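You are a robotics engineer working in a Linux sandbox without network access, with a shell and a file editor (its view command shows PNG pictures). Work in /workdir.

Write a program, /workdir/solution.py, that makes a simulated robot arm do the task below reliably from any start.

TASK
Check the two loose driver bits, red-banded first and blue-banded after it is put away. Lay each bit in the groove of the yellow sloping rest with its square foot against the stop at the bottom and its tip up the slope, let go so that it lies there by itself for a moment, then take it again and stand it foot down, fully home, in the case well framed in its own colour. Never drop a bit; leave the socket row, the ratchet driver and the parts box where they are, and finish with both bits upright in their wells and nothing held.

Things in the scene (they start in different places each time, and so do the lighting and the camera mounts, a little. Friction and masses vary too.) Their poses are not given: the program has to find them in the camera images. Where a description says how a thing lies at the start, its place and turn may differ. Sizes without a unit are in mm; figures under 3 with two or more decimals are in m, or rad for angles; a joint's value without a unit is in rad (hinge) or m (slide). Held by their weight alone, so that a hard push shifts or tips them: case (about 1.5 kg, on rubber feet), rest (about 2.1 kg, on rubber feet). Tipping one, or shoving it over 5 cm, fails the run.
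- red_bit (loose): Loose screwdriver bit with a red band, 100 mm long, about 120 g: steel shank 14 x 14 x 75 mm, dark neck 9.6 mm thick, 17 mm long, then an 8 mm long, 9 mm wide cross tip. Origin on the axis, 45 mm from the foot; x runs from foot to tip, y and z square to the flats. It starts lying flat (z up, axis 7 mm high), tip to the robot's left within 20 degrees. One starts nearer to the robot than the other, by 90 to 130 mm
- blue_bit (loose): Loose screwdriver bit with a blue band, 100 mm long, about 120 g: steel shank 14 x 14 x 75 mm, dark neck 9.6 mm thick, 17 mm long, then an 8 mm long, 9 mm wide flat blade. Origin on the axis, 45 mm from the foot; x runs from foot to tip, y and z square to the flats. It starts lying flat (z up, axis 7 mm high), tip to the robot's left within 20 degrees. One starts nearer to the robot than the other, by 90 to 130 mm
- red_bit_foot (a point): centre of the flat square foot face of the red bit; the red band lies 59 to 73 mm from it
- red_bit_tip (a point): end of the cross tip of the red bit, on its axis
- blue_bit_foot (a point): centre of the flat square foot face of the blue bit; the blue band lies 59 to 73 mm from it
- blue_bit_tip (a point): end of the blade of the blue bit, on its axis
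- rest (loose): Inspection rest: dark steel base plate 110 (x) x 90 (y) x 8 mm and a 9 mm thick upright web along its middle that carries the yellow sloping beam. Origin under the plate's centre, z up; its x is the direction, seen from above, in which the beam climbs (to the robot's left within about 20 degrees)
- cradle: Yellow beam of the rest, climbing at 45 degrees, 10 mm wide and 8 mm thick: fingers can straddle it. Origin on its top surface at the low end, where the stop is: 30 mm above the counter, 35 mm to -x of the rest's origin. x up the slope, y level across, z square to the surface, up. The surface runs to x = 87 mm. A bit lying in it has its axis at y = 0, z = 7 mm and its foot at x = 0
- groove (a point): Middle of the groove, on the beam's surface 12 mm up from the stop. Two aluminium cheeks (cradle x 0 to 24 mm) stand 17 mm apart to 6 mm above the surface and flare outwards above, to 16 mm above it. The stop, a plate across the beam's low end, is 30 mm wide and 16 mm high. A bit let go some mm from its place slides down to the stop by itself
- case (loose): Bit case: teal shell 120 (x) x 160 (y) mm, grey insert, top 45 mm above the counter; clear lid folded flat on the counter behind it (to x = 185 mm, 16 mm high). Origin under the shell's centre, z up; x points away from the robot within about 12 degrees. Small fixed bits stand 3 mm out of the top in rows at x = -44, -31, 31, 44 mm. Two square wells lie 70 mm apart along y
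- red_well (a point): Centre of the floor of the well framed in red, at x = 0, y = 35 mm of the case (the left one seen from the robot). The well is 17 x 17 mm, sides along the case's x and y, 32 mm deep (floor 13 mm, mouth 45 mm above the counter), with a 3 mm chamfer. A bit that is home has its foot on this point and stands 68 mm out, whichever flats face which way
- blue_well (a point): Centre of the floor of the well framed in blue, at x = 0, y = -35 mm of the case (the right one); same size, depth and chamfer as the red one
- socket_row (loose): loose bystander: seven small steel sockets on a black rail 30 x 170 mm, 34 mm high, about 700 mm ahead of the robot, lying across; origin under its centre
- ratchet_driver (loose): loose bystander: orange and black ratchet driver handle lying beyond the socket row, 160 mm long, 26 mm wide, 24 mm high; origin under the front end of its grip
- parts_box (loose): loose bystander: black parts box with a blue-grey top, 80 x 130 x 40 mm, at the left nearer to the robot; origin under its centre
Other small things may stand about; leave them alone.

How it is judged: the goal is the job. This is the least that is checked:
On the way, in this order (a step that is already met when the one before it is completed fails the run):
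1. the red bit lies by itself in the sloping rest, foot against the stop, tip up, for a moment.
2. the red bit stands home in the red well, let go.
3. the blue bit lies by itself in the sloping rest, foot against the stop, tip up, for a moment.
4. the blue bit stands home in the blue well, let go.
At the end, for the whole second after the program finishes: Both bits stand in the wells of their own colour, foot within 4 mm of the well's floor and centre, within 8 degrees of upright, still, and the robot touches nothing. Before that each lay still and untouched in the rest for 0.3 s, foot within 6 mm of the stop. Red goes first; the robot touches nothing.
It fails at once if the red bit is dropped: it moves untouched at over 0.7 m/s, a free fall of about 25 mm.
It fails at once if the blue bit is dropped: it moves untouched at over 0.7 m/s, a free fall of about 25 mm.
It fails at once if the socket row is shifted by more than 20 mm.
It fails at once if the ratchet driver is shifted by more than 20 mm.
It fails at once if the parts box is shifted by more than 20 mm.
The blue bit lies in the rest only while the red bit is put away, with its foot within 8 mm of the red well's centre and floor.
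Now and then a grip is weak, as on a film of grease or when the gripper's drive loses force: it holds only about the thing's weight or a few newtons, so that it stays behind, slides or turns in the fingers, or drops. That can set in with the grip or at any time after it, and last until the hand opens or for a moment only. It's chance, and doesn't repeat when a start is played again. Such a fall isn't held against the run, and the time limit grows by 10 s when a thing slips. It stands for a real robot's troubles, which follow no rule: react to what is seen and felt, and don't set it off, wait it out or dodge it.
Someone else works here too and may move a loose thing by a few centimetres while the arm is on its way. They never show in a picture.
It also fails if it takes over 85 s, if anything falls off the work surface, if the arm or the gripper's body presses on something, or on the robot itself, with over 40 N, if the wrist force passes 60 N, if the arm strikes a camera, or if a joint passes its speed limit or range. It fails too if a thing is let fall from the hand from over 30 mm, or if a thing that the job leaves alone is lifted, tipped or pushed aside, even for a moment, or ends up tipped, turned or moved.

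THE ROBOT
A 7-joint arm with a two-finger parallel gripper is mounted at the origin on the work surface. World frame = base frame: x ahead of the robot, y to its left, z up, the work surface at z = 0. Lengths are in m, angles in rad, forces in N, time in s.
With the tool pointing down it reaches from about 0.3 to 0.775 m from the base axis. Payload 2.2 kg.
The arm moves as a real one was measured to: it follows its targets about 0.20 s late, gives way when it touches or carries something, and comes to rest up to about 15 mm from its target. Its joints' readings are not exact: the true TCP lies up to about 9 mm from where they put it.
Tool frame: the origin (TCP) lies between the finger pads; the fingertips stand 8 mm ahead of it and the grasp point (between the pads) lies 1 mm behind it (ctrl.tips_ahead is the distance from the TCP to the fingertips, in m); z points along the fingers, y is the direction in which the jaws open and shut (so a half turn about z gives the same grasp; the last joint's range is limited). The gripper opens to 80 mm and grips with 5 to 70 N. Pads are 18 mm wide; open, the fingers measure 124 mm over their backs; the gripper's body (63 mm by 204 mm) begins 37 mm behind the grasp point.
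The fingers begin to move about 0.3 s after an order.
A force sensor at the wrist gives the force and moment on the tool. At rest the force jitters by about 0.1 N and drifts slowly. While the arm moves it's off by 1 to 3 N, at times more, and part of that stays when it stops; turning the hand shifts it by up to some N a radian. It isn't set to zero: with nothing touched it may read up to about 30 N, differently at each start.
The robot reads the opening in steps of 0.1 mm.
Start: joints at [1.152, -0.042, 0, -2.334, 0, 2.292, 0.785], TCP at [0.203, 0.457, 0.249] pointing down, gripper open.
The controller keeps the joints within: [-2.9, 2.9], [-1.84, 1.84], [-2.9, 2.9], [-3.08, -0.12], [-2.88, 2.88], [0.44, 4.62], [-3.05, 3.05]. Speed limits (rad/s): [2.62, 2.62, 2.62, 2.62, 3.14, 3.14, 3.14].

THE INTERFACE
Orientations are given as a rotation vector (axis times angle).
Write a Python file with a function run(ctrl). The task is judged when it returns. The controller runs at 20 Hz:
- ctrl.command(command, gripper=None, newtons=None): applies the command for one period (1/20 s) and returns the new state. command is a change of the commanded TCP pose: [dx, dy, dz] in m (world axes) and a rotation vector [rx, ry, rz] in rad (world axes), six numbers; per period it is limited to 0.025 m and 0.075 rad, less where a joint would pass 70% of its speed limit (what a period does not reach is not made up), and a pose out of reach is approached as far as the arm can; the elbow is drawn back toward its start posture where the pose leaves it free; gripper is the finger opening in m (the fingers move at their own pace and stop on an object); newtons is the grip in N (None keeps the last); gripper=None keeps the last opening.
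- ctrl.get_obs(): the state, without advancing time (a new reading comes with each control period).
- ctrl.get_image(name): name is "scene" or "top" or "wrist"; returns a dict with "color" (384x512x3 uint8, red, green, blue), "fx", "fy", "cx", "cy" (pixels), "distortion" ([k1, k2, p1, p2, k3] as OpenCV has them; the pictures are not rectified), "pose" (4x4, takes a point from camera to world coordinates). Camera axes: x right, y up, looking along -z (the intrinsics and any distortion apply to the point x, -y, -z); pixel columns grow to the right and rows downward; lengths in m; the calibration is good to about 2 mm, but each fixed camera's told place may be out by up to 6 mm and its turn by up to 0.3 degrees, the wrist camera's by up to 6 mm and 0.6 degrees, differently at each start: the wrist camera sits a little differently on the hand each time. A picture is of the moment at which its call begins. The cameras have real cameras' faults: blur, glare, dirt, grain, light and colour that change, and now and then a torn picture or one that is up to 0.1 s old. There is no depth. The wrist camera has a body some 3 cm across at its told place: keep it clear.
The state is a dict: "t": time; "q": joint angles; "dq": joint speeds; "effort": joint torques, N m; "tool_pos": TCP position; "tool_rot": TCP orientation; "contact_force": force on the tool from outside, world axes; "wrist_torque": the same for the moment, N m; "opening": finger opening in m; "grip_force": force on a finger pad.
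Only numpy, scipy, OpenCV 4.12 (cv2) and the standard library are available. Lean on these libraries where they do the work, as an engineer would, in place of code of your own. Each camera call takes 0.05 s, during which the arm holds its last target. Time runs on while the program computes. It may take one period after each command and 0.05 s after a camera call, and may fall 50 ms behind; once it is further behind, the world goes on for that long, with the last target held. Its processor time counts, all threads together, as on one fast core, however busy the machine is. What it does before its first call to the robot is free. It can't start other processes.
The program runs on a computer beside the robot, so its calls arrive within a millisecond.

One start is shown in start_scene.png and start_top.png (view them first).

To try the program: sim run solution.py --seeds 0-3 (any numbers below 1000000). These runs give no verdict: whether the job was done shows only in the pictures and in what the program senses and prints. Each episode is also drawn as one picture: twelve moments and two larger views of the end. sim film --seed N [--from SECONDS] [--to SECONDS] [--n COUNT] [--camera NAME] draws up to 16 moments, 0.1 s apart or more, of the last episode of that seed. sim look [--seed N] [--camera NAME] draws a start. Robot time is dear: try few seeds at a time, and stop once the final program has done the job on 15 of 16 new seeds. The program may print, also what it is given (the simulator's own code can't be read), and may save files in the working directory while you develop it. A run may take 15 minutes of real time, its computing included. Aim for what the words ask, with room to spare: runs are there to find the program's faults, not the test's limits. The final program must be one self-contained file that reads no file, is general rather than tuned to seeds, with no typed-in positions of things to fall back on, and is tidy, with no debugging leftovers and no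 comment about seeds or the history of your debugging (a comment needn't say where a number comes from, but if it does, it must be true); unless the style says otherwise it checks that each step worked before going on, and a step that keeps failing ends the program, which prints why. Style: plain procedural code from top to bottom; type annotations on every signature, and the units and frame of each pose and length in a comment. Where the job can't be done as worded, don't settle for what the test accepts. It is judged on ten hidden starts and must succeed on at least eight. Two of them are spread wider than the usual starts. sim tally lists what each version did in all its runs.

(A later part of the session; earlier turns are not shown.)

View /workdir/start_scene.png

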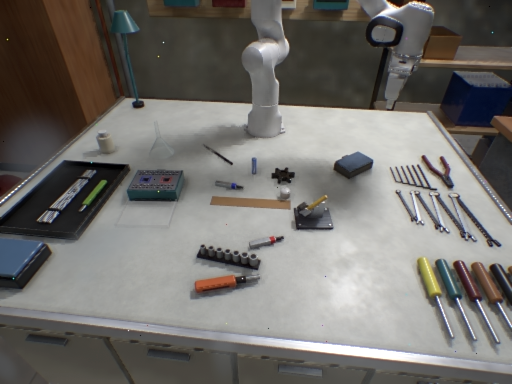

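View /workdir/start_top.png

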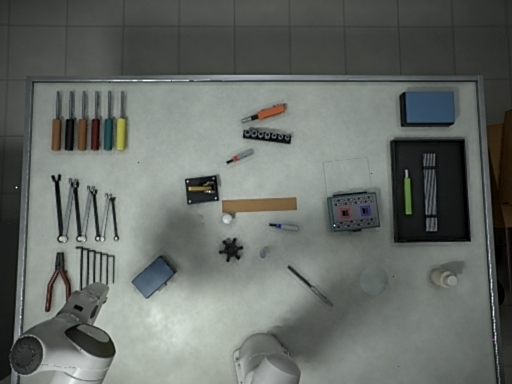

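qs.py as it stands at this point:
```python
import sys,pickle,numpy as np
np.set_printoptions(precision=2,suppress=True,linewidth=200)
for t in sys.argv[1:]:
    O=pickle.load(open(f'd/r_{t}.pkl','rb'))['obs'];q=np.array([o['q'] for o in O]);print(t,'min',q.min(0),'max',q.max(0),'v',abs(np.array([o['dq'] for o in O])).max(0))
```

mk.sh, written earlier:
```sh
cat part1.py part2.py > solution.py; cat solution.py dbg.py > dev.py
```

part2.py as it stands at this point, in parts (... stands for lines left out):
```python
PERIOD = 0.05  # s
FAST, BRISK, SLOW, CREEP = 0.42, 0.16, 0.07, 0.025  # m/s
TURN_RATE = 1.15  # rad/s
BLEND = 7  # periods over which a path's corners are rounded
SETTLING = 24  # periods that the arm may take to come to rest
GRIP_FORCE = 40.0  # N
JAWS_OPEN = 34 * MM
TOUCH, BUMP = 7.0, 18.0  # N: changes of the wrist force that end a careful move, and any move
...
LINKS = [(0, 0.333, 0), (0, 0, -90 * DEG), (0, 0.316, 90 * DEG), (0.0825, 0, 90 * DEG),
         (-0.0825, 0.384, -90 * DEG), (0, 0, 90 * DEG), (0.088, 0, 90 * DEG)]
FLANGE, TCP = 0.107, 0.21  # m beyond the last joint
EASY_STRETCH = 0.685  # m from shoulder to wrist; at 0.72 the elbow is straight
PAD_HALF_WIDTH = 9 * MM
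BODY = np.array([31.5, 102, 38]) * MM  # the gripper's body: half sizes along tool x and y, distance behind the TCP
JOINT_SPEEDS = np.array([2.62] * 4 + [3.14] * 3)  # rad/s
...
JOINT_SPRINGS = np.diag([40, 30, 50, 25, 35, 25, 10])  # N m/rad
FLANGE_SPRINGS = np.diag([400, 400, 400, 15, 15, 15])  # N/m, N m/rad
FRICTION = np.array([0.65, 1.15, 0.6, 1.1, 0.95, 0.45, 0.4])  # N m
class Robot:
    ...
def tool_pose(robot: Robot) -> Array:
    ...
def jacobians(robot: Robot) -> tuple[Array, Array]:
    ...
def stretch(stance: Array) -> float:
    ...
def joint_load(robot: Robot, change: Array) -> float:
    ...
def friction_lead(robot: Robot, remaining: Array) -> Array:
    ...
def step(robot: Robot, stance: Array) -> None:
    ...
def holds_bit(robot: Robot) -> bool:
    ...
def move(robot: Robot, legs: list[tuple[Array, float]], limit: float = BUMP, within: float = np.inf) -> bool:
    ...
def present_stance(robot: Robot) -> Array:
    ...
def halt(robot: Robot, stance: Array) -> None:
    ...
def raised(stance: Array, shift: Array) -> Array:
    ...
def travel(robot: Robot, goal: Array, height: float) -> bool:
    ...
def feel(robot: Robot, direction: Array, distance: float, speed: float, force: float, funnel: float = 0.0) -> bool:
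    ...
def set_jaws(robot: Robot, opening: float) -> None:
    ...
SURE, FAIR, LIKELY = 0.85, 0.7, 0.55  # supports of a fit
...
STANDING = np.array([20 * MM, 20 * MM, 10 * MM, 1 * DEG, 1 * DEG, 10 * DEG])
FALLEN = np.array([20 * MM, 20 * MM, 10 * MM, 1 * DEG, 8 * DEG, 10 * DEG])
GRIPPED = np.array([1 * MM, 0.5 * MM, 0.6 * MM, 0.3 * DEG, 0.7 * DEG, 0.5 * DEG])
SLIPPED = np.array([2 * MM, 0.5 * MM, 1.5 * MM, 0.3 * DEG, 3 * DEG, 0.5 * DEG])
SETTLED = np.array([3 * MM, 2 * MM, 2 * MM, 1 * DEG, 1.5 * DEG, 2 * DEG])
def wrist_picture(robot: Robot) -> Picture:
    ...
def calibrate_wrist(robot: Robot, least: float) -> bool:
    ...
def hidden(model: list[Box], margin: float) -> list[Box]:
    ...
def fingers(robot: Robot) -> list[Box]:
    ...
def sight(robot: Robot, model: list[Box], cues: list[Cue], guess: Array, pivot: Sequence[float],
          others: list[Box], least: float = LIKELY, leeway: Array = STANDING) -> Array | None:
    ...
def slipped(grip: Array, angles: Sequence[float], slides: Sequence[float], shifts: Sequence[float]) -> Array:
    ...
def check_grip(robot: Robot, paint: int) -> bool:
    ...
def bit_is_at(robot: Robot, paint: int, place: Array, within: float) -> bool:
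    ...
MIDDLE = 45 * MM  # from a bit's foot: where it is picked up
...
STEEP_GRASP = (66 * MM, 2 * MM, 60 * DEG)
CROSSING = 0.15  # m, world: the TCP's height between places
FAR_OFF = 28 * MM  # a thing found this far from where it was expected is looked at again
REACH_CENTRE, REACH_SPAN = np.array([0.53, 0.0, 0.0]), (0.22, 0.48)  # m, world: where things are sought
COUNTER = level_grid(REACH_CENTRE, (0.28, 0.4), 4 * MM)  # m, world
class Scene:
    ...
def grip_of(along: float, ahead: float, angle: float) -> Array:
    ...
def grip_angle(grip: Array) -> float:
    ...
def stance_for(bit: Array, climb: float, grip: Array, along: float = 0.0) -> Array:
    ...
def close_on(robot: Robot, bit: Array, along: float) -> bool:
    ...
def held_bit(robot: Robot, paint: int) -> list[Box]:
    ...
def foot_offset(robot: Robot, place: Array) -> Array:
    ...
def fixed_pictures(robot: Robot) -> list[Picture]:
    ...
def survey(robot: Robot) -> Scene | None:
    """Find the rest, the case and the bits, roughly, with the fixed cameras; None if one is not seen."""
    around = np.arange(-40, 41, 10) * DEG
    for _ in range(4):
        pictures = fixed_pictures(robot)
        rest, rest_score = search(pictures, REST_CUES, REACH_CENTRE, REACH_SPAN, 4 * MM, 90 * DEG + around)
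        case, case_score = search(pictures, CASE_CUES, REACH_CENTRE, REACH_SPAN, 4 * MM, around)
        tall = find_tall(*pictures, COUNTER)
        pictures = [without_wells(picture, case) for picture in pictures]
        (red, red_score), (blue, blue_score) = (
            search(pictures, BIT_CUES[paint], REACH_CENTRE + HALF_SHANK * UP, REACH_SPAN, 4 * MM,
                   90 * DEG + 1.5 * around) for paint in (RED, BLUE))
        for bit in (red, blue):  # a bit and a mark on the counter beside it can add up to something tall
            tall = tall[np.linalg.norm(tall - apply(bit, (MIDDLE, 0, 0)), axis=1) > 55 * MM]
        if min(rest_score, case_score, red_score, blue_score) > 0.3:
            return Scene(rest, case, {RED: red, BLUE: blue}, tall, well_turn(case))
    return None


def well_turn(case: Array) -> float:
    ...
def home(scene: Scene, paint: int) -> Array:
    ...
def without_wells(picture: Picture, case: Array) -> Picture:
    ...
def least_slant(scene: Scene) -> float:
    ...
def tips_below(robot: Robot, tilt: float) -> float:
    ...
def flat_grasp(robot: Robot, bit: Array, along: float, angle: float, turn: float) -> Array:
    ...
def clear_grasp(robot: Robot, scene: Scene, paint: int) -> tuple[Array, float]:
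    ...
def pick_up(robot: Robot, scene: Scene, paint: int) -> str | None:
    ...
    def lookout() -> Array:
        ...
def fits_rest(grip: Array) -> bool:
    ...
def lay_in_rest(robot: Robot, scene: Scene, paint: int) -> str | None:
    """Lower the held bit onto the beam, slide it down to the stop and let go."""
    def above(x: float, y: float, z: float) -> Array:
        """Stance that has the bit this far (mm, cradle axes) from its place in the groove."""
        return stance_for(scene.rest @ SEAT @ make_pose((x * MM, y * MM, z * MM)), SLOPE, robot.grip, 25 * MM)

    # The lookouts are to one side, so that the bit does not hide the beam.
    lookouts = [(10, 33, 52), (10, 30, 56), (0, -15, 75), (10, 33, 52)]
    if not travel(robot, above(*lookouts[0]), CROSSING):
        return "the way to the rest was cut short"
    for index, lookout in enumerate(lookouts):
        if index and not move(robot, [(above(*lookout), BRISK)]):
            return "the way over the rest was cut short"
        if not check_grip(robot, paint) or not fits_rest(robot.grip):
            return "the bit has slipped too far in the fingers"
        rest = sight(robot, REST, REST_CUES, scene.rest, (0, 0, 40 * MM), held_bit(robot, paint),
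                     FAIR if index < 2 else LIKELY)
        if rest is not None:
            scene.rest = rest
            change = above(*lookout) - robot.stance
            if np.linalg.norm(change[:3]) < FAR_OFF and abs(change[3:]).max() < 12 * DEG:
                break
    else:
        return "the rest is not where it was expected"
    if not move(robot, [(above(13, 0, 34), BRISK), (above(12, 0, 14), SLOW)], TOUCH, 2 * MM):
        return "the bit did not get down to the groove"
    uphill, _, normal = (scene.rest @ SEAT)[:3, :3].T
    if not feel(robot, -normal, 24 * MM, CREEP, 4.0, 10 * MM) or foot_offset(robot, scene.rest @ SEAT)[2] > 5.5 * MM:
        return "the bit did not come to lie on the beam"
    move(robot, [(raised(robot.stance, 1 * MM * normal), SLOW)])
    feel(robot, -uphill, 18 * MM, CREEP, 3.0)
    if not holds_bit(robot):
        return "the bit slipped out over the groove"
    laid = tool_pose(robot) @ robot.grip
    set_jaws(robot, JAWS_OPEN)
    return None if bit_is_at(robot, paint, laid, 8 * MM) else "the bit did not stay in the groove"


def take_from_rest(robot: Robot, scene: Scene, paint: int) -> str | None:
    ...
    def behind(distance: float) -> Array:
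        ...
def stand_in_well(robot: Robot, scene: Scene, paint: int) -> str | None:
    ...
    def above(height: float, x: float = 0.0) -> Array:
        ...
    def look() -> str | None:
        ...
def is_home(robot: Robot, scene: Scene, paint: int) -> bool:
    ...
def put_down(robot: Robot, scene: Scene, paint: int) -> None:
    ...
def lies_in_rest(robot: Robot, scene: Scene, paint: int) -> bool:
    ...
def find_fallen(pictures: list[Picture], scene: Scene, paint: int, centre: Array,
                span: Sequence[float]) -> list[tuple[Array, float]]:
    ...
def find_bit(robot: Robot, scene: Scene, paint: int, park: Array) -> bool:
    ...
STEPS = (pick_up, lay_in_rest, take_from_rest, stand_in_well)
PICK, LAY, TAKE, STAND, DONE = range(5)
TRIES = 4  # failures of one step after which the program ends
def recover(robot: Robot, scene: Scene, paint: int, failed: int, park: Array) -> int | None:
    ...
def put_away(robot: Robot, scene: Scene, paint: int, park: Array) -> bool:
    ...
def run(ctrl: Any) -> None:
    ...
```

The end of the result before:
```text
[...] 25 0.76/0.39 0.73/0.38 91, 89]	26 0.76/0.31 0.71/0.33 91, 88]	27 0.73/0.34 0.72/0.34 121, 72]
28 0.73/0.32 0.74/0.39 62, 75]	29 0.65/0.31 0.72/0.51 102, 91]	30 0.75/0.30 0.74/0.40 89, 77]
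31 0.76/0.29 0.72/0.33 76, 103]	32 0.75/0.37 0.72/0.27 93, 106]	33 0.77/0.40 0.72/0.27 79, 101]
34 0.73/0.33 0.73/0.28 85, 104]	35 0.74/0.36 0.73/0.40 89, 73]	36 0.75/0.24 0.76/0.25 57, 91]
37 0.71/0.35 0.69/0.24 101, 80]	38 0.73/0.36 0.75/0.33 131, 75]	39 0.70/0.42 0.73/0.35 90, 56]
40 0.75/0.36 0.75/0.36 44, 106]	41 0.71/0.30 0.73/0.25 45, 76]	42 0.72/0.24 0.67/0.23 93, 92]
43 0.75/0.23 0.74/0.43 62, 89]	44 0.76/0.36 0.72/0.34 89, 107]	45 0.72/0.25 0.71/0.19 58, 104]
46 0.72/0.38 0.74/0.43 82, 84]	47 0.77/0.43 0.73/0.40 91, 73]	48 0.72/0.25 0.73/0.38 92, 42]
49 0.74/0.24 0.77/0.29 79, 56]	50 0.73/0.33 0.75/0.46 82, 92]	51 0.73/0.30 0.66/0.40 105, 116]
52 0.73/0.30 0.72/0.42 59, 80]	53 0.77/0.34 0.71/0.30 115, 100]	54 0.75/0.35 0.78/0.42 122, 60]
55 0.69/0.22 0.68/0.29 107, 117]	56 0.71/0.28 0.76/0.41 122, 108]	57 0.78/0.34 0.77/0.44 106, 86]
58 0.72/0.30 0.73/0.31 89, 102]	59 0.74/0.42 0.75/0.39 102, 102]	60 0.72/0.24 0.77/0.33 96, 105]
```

```bash
cd /workdir && sed -i 's/90 \* DEG + 1.5 \* around) for paint/np.arange(0, 181, 15) * DEG) for paint/' part2.py && sh mk.sh && sim run dev.py --seeds 26,102,103,110 | cut -c1-500; T=$(ls -t d/r_*.pkl | sed 's/[^0-9]//g' | head -4); python3 qs.py $T; for t in $T; do echo $t; grep -h "grasp\|feel\|grip [TF]" d/r_$t.txt | cut -c1-120; done
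```

```text
seed 26: ran (61.83 s, 2.88 s of it while the program computed)
  peaks (forces smoothed over 0.04 s; joint_speed as a share of its limit): {'wrist_N': 11.37, 'joint_speed': 0.56}
  printed:
    red bit: the way to the case was cut short
    Both bits have been checked and stand in their wells.
    LOG 22467386 cam [ 84.8 -15.1 -82.9] mingrip 2.179804860843433 20.0 move False err [ 78. -561.7 9.9 -43.4 0.5 13.2] dF [0. 0.5 0.6] max 3.0 open 0.4 grip 0 | 20.0 << stand_in_well the way to the case was cut short | 22.9 << recover 2
seed 102: ran (51.63 s, 2.98 s of it while the program computed)
  peaks (forces smoothed over 0.04 s; joint_speed as a share of its limit): {'wrist_N': 9.08, 'joint_speed': 0.61}; upsets: ['red_bit was moved 26 mm at 1.4 s']
  printed:
    Both bits have been checked and stand in their wells.
    LOG 22441848 cam [ 79.1 -14.9 -90.5] mingrip 39.73995923995972 
seed 103: ran (57.44 s, 2.54 s of it while the program computed)
  peaks (forces smoothed over 0.04 s; joint_speed as a share of its limit): {'wrist_N': 10.32, 'joint_speed': 0.58}; upsets: ['red_bit was moved 18 mm at 1.9 s']
  printed:
    Both bits have been checked and stand in their wells.
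    LOG 22449916 cam [ 83.  -18.7 -84.9] mingrip 39.86288130283356 
seed 110: ran (57.14 s, 2.84 s of it while the program computed)
  peaks (forces smoothed over 0.04 s; joint_speed as a share of its limit): {'wrist_N': 12.78, 'joint_speed': 0.47}
  printed:
    Both bits have been checked and stand in their wells.
    LOG 22449238 cam [ 84.  -16.  -82.2] mingrip 31.774862408638 38.4 move False err [ 0.7 0.3 -0.1 0.1 -0.1 -0. ] dF [ 6.9 10.4 -13.5] max 18.4 open 13.6 grip 40
seed 26 drawn, picture: /workdir/pics/film_94_26.png
seed 102 drawn, picture: /workdir/pics/film_94_102.png
seed 103 drawn, picture: /workdir/pics/film_94_103.png
seed 110 drawn, picture: /workdir/pics/film_94_110.png
4 run
22467386 min [-0.95 -0.17 -0.49 -2.6  -0.31  1.43 -1.85] max [ 1.15  1.08  0.41 -1.05  1.05  2.95  0.79] v [0.87 1.01 0.57 1.48 1.14 1.27 1.56]
22449916 min [-0.85 -0.17 -0.56 -2.62 -0.2   1.65 -1.92] max [ 1.15  0.94  0.52 -1.1   1.11  2.92  0.79] v [1.12 0.87 0.78 1.11 1.53 0.92 1.81]
22449238 min [-0.84 -0.2  -0.49 -2.65 -0.31  2.01 -1.33] max [ 1.15  0.85  0.56 -1.37  1.11  3.09  0.79] v [1.09 0.76 0.9  1.01 1.34 0.94 1.47]
22441848 min [-0.97 -0.06 -0.33 -2.54 -0.61  1.85 -1.95] max [ 1.15  0.71  0.4  -1.79  0.73  2.83  0.79] v [0.89 0.96 0.49 0.79 1.91 1.19 1.88]
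22467386
  3.9   grasp along 45 tilt 0 turn -0 well turn 90
  6.0   feel True went 6.5 of 18.0 aside [ 0.4 -0.2  0. ] dF [-4.8  0.3  8.7] max 10.0 z 12.8
  9.4   grip True [-45.2   0.    2.4  -0.1] -> [-42.6  -0.3   2.5   0.3]
 10.8   grip True [-42.6  -0.3   2.5   0.3] -> [-42.4  -0.4   2.6   0.6]
 13.4   feel True went 15.5 of 24.0 aside [ 0.2 -0.5 -0.5] dF [-1.1 -3.7  2.7] max 4.7 z 73.5
 14.4   feel True went 8.6 of 18.0 aside [ 0.3  0.7 -0.7] dF [0.4 2.2 3.1] max 3.8 z 68.7
 29.0   grip True [-34.8   0.   57.9  58.7] -> [-34.9  -0.2  58.2  58.3]
 30.7   grip True [-34.9  -0.2  58.2  58.3] -> [-34.9  -0.2  58.1  58.3]
 31.7   grip True [-34.9  -0.2  58.1  58.3] -> [-34.9  -0.3  58.1  58.3]
 33.6   feel True went 44.2 of 49.0 aside [1.2 1.4 0. ] dF [-2.3 -0.9  7.2] max 7.6 z 80.0
 37.8   grasp along 45 tilt 0 turn 0 well turn 90
 39.7   feel True went 5.5 of 18.0 aside [-0.4  0.1  0. ] dF [-3.7 -0.1  9.1] max 9.8 z 11.7
 43.4   grip True [-40.7   0.    3.    0.1] -> [-39.7  -0.3   3.4   0.3]
 46.3   feel True went 16.1 of 24.0 aside [ 0.1 -0.8 -0.7] dF [-0.1 -3.   2.7] max 4.1 z 72.5
 47.3   feel True went 8.9 of 18.0 aside [ 0.  0. -0.] dF [0.8 1.6 2.9] max 3.4 z 67.3
 54.8   grip True [-34.2   0.   57.6  58.7] -> [-33.9  -0.1  58.1  58.9]
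 56.5   grip True [-33.9  -0.1  58.1  58.9] -> [-33.9  -0.1  58.2  58.9]
 58.3   feel True went 41.0 of 49.0 aside [ 1.2 -0.3  0. ] dF [-2.  -0.9  6. ] max 6.4 z 82.4
22449916
  5.5   grasp along 45 tilt 0 turn 0 well turn 90
  7.3   feel True went 5.0 of 18.0 aside [-0.7 -0.7  0. ] dF [-5.9  0.8  8.9] max 10.7 z 12.8
 10.7   grip True [-44.3   0.    2.5   0.1] -> [-43.3  -0.4   3.1   0.3]
 13.0   feel True went 14.8 of 24.0 aside [0.4 1.  0.9] dF [-3.6 -6.6  8.9] max 11.7 z 75.9
 14.0   feel True went 9.5 of 18.0 aside [ 0.2 -0.8  0.8] dF [0.2 4.  2.1] max 4.5 z 70.2
 22.1   grip True [-32.5   0.   58.7  59.9] -> [-32.2   0.1  58.9  60. ]
 24.1   grip True [-32.2   0.1  58.9  60. ] -> [-32.3   0.2  58.8  60. ]
 25.1   grip True [-32.3   0.2  58.8  60. ] -> [-32.1   0.2  58.8  60.1]
 25.7   grip True [-32.1   0.2  58.8  60.1] -> [-32.1   0.3  58.8  60.1]
 27.6   feel True went 40.6 of 49.0 aside [0.1 0.3 0. ] dF [-1.2  1.3  6.3] max 6.6 z 82.0
 32.3   grasp along 45 tilt 0 turn 0 well turn 90
 34.2   feel True went 5.9 of 18.0 aside [-0.3 -0.6  0. ] dF [-10.1   0.5  21.6] max 23.9 z 11.7
 37.3   grip True [-44.7   0.    3.1   0.1] -> [-43.5  -0.3   3.7   0.3]
 39.6   feel True went 15.0 of 24.0 aside [0.3 0.8 0.7] dF [-1.2 -2.7  4.4] max 5.3 z 76.4
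 40.6   feel True went 9.6 of 18.0 aside [-0.1 -0.4  0.4] dF [0.3 4.8 4.3] max 6.4 z 70.2
 49.2   grip True [-33.    0.   58.8  59.9] -> [-32.7   0.1  59.   60.1]
 50.9   grip True [-32.7   0.1  59.   60.1] -> [-32.7   0.   59.   60.2]
 52.3   grip True [-32.7   0.   59.   60.2] -> [-32.7   0.1  59.   60.2]
 54.0   feel True went 41.1 of 49.0 aside [1.  2.1 0. ] dF [-1.9  1.2 10. ] max 10.2 z 82.5
22449238
  3.7   grasp along 45 tilt 0 turn 16 well turn 0
  5.9   feel True went 6.4 of 18.0 aside [0.3 0.6 0. ] dF [-5.2 -0.4  8.3] max 9.8 z 12.7
  8.9   grip True [-46.    0.    2.6  -0.1] -> [-44.7  -0.1   2.5   0.1]
 11.4   feel True went 14.0 of 24.0 aside [-0.4  0.7  0.7] dF [-4.5 -4.5  6.2] max 8.9 z 77.9
 12.4   feel True went 10.5 of 18.0 aside [-0.6 -0.6  0.6] dF [0.1 2.6 3.5] max 4.4 z 73.0
 19.6   grip True [-32.5   0.   59.4  60.1] -> [-32.2   0.4  59.4  60.3]
 22.2   grip True [-32.2   0.4  59.4  60.3] -> [-32.2   0.4  59.3  60.4]
 23.6   grip True [-32.2   0.4  59.3  60.4] -> [-32.1   0.5  59.4  60.4]
 25.4   feel True went 41.0 of 49.0 aside [ 0.1 -0.2  0. ] dF [-3.9  1.2  6.7] max 7.8 z 87.9
 30.7   grasp along 45 tilt 0 turn 0 well turn 0
 32.7   feel True went 6.0 of 18.0 aside [ 0.4 -1.   0. ] dF [-3.8  1.6  5.9] max 7.3 z 12.6
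 35.5   grip True [-42.7   0.    3.2   0.3] -> [-42.6   0.    2.8   0.4]
 37.7   feel True went 13.8 of 24.0 aside [0.2 0.8 0.8] dF [ -7.  -10.4  14. ] max 18.8 z 76.9
 39.0   feel True went 10.0 of 18.0 aside [ 0.6 -0.4  0.4] dF [0.7 5.2 6.7] max 8.5 z 70.9
 46.7   grip True [-32.5   0.   59.3  60.1] -> [-32.3   0.3  59.2  60.3]
 48.4   grip True [-32.3   0.3  59.2  60.3] -> [-32.1   0.4  59.3  60.5]
 49.6   feel True went 9.0 of 49.0 aside [2.6 0.7 0. ] dF [-3.7  2.9 12.5] max 13.3 z 118.8
 50.4   grip True [-32.1   0.4  59.3  60.5] -> [-32.3   0.2  59.3  60.3]
 51.3   grip True [-32.3   0.2  59.3  60.3] -> [-32.4   0.2  59.2  60.2]
 51.9   grip True [-32.4   0.2  59.2  60.2] -> [-32.5   0.2  59.1  60.1]
 53.8   feel True went 41.0 of 49.0 aside [1.7 0.6 0. ] dF [-1.6  1.8  6.3] max 6.8 z 87.6
22441848
  3.0   grasp along 45 tilt 0 turn -24 well turn 90
  5.2   feel True went 4.6 of 18.0 aside [-0.6  1.4  0. ] dF [-2.6  0.2  3.6] max 4.4 z 12.5
  9.2   grip True [-45.3   0.    2.6   0. ] -> [-43.2  -0.1   2.7   0.4]
 11.4   feel True went 12.7 of 24.0 aside [2.1 0.6 0.8] dF [-1.3 -1.7  4.9] max 5.4 z 76.2
 12.4   feel True went 10.7 of 18.0 aside [-1.  -0.3  0.5] dF [-1.9  3.8  6.7] max 8.0 z 69.6
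 20.4   grip True [-33.1   0.   58.6  59.6] -> [-32.6   0.   58.9  59.7]
 22.0   grip True [-32.6   0.   58.9  59.7] -> [-32.5  -0.   58.9  59.8]
 23.9   feel True went 41.2 of 49.0 aside [0.8 1.1 0. ] dF [-2.1 -1.2  7.7] max 8.1 z 84.0
 27.9   grasp along 45 tilt 0 turn -0 well turn 90
 30.0   feel True went 7.0 of 18.0 aside [ 0.2 -0.2  0. ] dF [-1.8  0.6  4.3] max 4.7 z 12.4
 33.3   grip True [-45.7   0.    3.2   0.1] -> [-44.3   0.1   3.5  -0. ]
 36.1   feel True went 15.5 of 24.0 aside [-0.3 -0.6 -0.6] dF [-2.2 -2.3  5.5] max 6.3 z 75.7
 37.1   feel True went 9.3 of 18.0 aside [-0.6 -1.   1.1] dF [0.  1.9 3.3] max 3.8 z 70.3
 44.5   grip True [-32.6   0.   58.7  59.8] -> [-32.    0.1  59.4  59.9]
 46.3   grip True [-32.    0.1  59.4  59.9] -> [-31.9   0.1  59.5  59.9]
 48.2   feel True went 43.3 of 49.0 aside [1.  0.6 0. ] dF [-1.4 -0.4  7.5] max 7.7 z 83.7
```

```bash
cd /workdir && python3 - <<'E'
s=open('part2.py').read()
s=s.replace('''    feel(robot, -uphill, 18 * MM, CREEP, 3.0)
    if not holds_bit(robot):
        return "the bit slipped out over the groove"
    laid = tool_pose(robot) @ robot.grip
    set_jaws(robot, JAWS_OPEN)
    return None if bit_is_at(robot, paint, laid, 8 * MM) else "the bit did not stay in the groove"
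''','''    at_stop = feel(robot, -uphill, 18 * MM, CREEP, 3.0) and foot_offset(robot, scene.rest @ SEAT)[0] < 6 * MM
    if not holds_bit(robot):
        return "the bit slipped out over the groove"
    laid = tool_pose(robot) @ robot.grip if at_stop else scene.rest @ SEAT
    set_jaws(robot, JAWS_OPEN)
    return None if bit_is_at(robot, paint, laid, 6 * MM) else "the bit is not seen lying against the stop"
''')
open('part2.py','w').write(s)
E
sh mk.sh; cat dev.py - > inj3.py <<'E'
_fr=fits_rest;_n=[0];_ff=find_fallen
def fits_rest(g):
    _n[0]+=1;return _fr(g) and _n[0]>2
def find_fallen(p,*a): return _ff(p,*a) if len(p)>1 else []
E
python3 - <<'E'
import pickle,glob,os
for f in sorted(glob.glob('/workdir/pq/*.pkl'))[7:13]: print(f)
E
sim run inj3.py --seeds 109 | cut -c1-700; T=$(ls -t d/r_*.pkl | sed 's/[^0-9]//g' | head -1); python3 qs.py $T; grep -v "fit#" d/r_$T.txt | cut -c1-130 | head -70
```

```text
/workdir/pq/22151215619.pkl
/workdir/pq/22158261763.pkl
/workdir/pq/22158359076.pkl
/workdir/pq/22158490163.pkl
/workdir/pq/22158675250.pkl
/workdir/pq/22164663650.pkl
seed 109: ran (71.0 s, 3.05 s of it while the program computed)
  peaks (forces smoothed over 0.04 s; joint_speed as a share of its limit): {'wrist_N': 11.82, 'joint_speed': 0.51}
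  printed:
    red bit: the bit has slipped too far in the fingers
    Both bits have been checked and stand in their wells.
    LOG 22592186 cam [ 79.9 -20.8 -84.1] mingrip 39.76406157016754 0.1 calib False [0. 0. 0.] | 8.6 << lay_in_rest the bit has slipped too far in the fingers | 17.7 << recover 0
seed 109 drawn, picture: /workdir/pics/film_95_109.png
1 run
22592186 min [-0.8  -0.28 -0.64 -2.66 -0.12  2.   -1.9 ] max [ 1.15  0.86  0.61 -1.36  1.17  2.9   0.79] v [1.11 0.87 0.99 1.16 1.53 1.23 1.58]
  0.1   calib False [0. 0. 0.]
  1.3   move True err [ 0.4 -0.2 -0.   0.  -0.  -0.4] dF [-0.2 -0.1 -0.2] max 1.7 open 80.5 grip 0
  1.3   calib True [ 79.9 -20.8 -84.1]
  1.3    search [600.2 321.3   0. ] 85 0.66
  1.3    search [ 412.3 -215.4    0. ] -0 0.53
  1.3    search [451.9  91.6   7. ] 100 0.73
  1.3    search [ 650.3 -109.1    7. ] 89 0.74
  1.3 >> pick_up 0
  3.9   move True err [ 0.4  0.   1.6  0.2 -0.1 -0.3] dF [-0.3 -0.7  0.5] max 4.2 open 34.0 grip 0
  3.9    search [458.6  99.    7. ] 98 0.74
  3.9   grasp along 45 tilt 0 turn 0 well turn 90
  5.2   move True err [-0.1  0.  -0.5  0.1  0.2  0.1] dF [ 0.6  0.6 -0.1] max 1.9 open 34.0 grip 0
  5.7   feel True went 4.4 of 18.0 aside [-0.5  1.   0. ] dF [-3.1 -0.1  3.4] max 4.6 z 12.1
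  6.4   jaws 13.6 grip 40
  6.4 << pick_up True
  6.4 >> lay_in_rest 0
  8.6   move True err [ 0.1  0.7  0.9 -0.1 -0.2  0.4] dF [ 0.7 -0.7 -1.5] max 4.1 open 13.6 grip 40
  8.6   grip True [-44.3   0.    2.1  -0.1] -> [-43.9  -0.1   2.5   0.6]
  8.6 << lay_in_rest the bit has slipped too far in the fingers
  8.6 >> recover 0 1
  8.6 >> put_down 0
 11.0   move True err [ 0.5  0.5  2.5  0.1  0.1 -0.2] dF [-0.2 -0.   0.1] max 3.2 open 13.6 grip 40
 12.0   feel True went 26.8 of 35.0 aside [-0.5 -0.5  0. ] dF [-5.5 -2.8 11.1] max 12.7 z 13.2
 12.0 << put_down True
 12.7   jaws 33.9 grip 0
 14.0   move True err [-0.3  0.2  4.6  0.3 -0.2 -0.1] dF [0.9 0.8 0.3] max 2.3 open 34.0 grip 0
 14.0 >> find_bit 0
 15.7   move True err [ 0.7 -0.6  0.1 -0.3 -0.1 -0. ] dF [-0.9 -0.7 -0.3] max 3.9 open 34.0 grip 0
 17.7   move True err [ 4.4 -1.6 -1.4  0.1  0.3 -0.3] dF [0.4 0.6 0.1] max 3.7 open 34.0 grip 0
 17.7    search [446.8  90.5   7. ] 93 0.75
 17.7    search [ 491.2 -202.7   54. ] -147 0.20
 17.7 << find_bit True
 17.7 << recover 0
 17.7 >> pick_up 0
 20.3   move True err [ 0.8  0.3  2.3  0.1 -0.3 -0.1] dF [-0.8 -0.7  0. ] max 4.4 open 34.0 grip 0
 20.3    search [468.2  98.5   7. ] 101 0.76
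 20.3   grasp along 45 tilt 0 turn -0 well turn 90
 21.6   move True err [-0.   0.3  0.3  0.   0.1 -0.2] dF [ 0.4  0.3 -0.4] max 1.5 open 34.0 grip 0
 22.1   feel True went 5.4 of 18.0 aside [-0.3 -0.   0. ] dF [-10.8  -3.4  22.4] max 25.1 z 11.9
 22.8   jaws 13.6 grip 40
 22.8 << pick_up True
 22.8 >> lay_in_rest 0
 24.9   move True err [ 0.   0.5  1.1 -0.2 -0.3  0.6] dF [-0.3  0.2 -1.4] max 5.4 open 13.6 grip 40
 24.9   grip True [-45.4   0.    2.7  -0.1] -> [-44.4  -0.    3.1   0.4]
 25.1    search [608.8 328.9   0. ] 85 0.69
 26.5   move True err [-0.  -0.3 -1.6 -0.1 -0.1  0.1] dF [-0.2 -0.1  0.4] max 3.2 open 13.6 grip 40
 27.3   feel True went 13.3 of 24.0 aside [0.2 0.6 0.6] dF [-3.2 -3.8  4.1] max 6.4 z 77.9
 27.9   move True err [ 0.1  0.   0.9  0.  -0.1  0.2] dF [ 3.5  4.1 -4.7] max 7.4 open 13.6 grip 40
 28.4   feel True went 9.7 of 18.0 aside [ 0.2 -0.2  0.2] dF [0.3 1.4 3. ] max 3.3 z 73.2
 29.1   jaws 33.9 grip 0
 29.1 >> bit_is_at 0
 29.1 << bit_is_at True
 29.1 << lay_in_rest True
 29.1 >> take_from_rest 0
 31.1   move True err [ 1.9 -1.9 -1.1  0.2 -0.2 -0.4] dF [0.5 0.4 0.1] max 2.4 open 34.0 grip 0
 31.1    search [614.1 338.1   1.6] 86 0.67
 32.4   move True err [ 0.2 -1.3  0.3 -0.2  0.1 -0. ] dF [-0.1  0.5 -0.5] max 2.0 open 34.0 grip 0
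 33.1   jaws 13.6 grip 40
 33.1 << take_from_rest True
 33.1 >> stand_in_well 0
 36.0   move True err [ 2.6  5.  -1.6 -0.4  0.3  0.9] dF [ 1.   0.7 -2.5] max 6.1 open 13.6 grip 40
 36.0   grip True [-32.1   0.   58.9  60.3] -> [-31.7   0.1  59.2  60.5]
 36.1    search [ 397.8 -208.2    0. ] -32 0.25
 37.6   move True err [-1.4 -0.5 -2.2  0.2  0.2  0.1] dF [-0.7 -0.1  0.2] max 2.1 open 13.6 grip 40
 37.6   grip True [-31.7   0.1  59.2  60.5] -> [-31.5   0.4  59.1  60.7]
 37.7    search [ 416.1 -214.8    2.9] 1 0.68
 38.4   feel True went 7.5 of 49.0 aside [1.2 0.5 0. ] dF [-1.3  0.3 13.9] max 14.0 z 113.6
 39.1   move True err [ 0.7 -1.   0.2  0.1 -0.3 -0.2] dF [  1.1  -0.3 -13.8] max 14.4 open 13.6 grip 40
 39.1   grip True [-31.5   0.4  59.1  60.7] -> [-31.4   0.7  59.1  60.7]
 39.3    search [ 416.1 -215.1    3. ] 0 0.68
```

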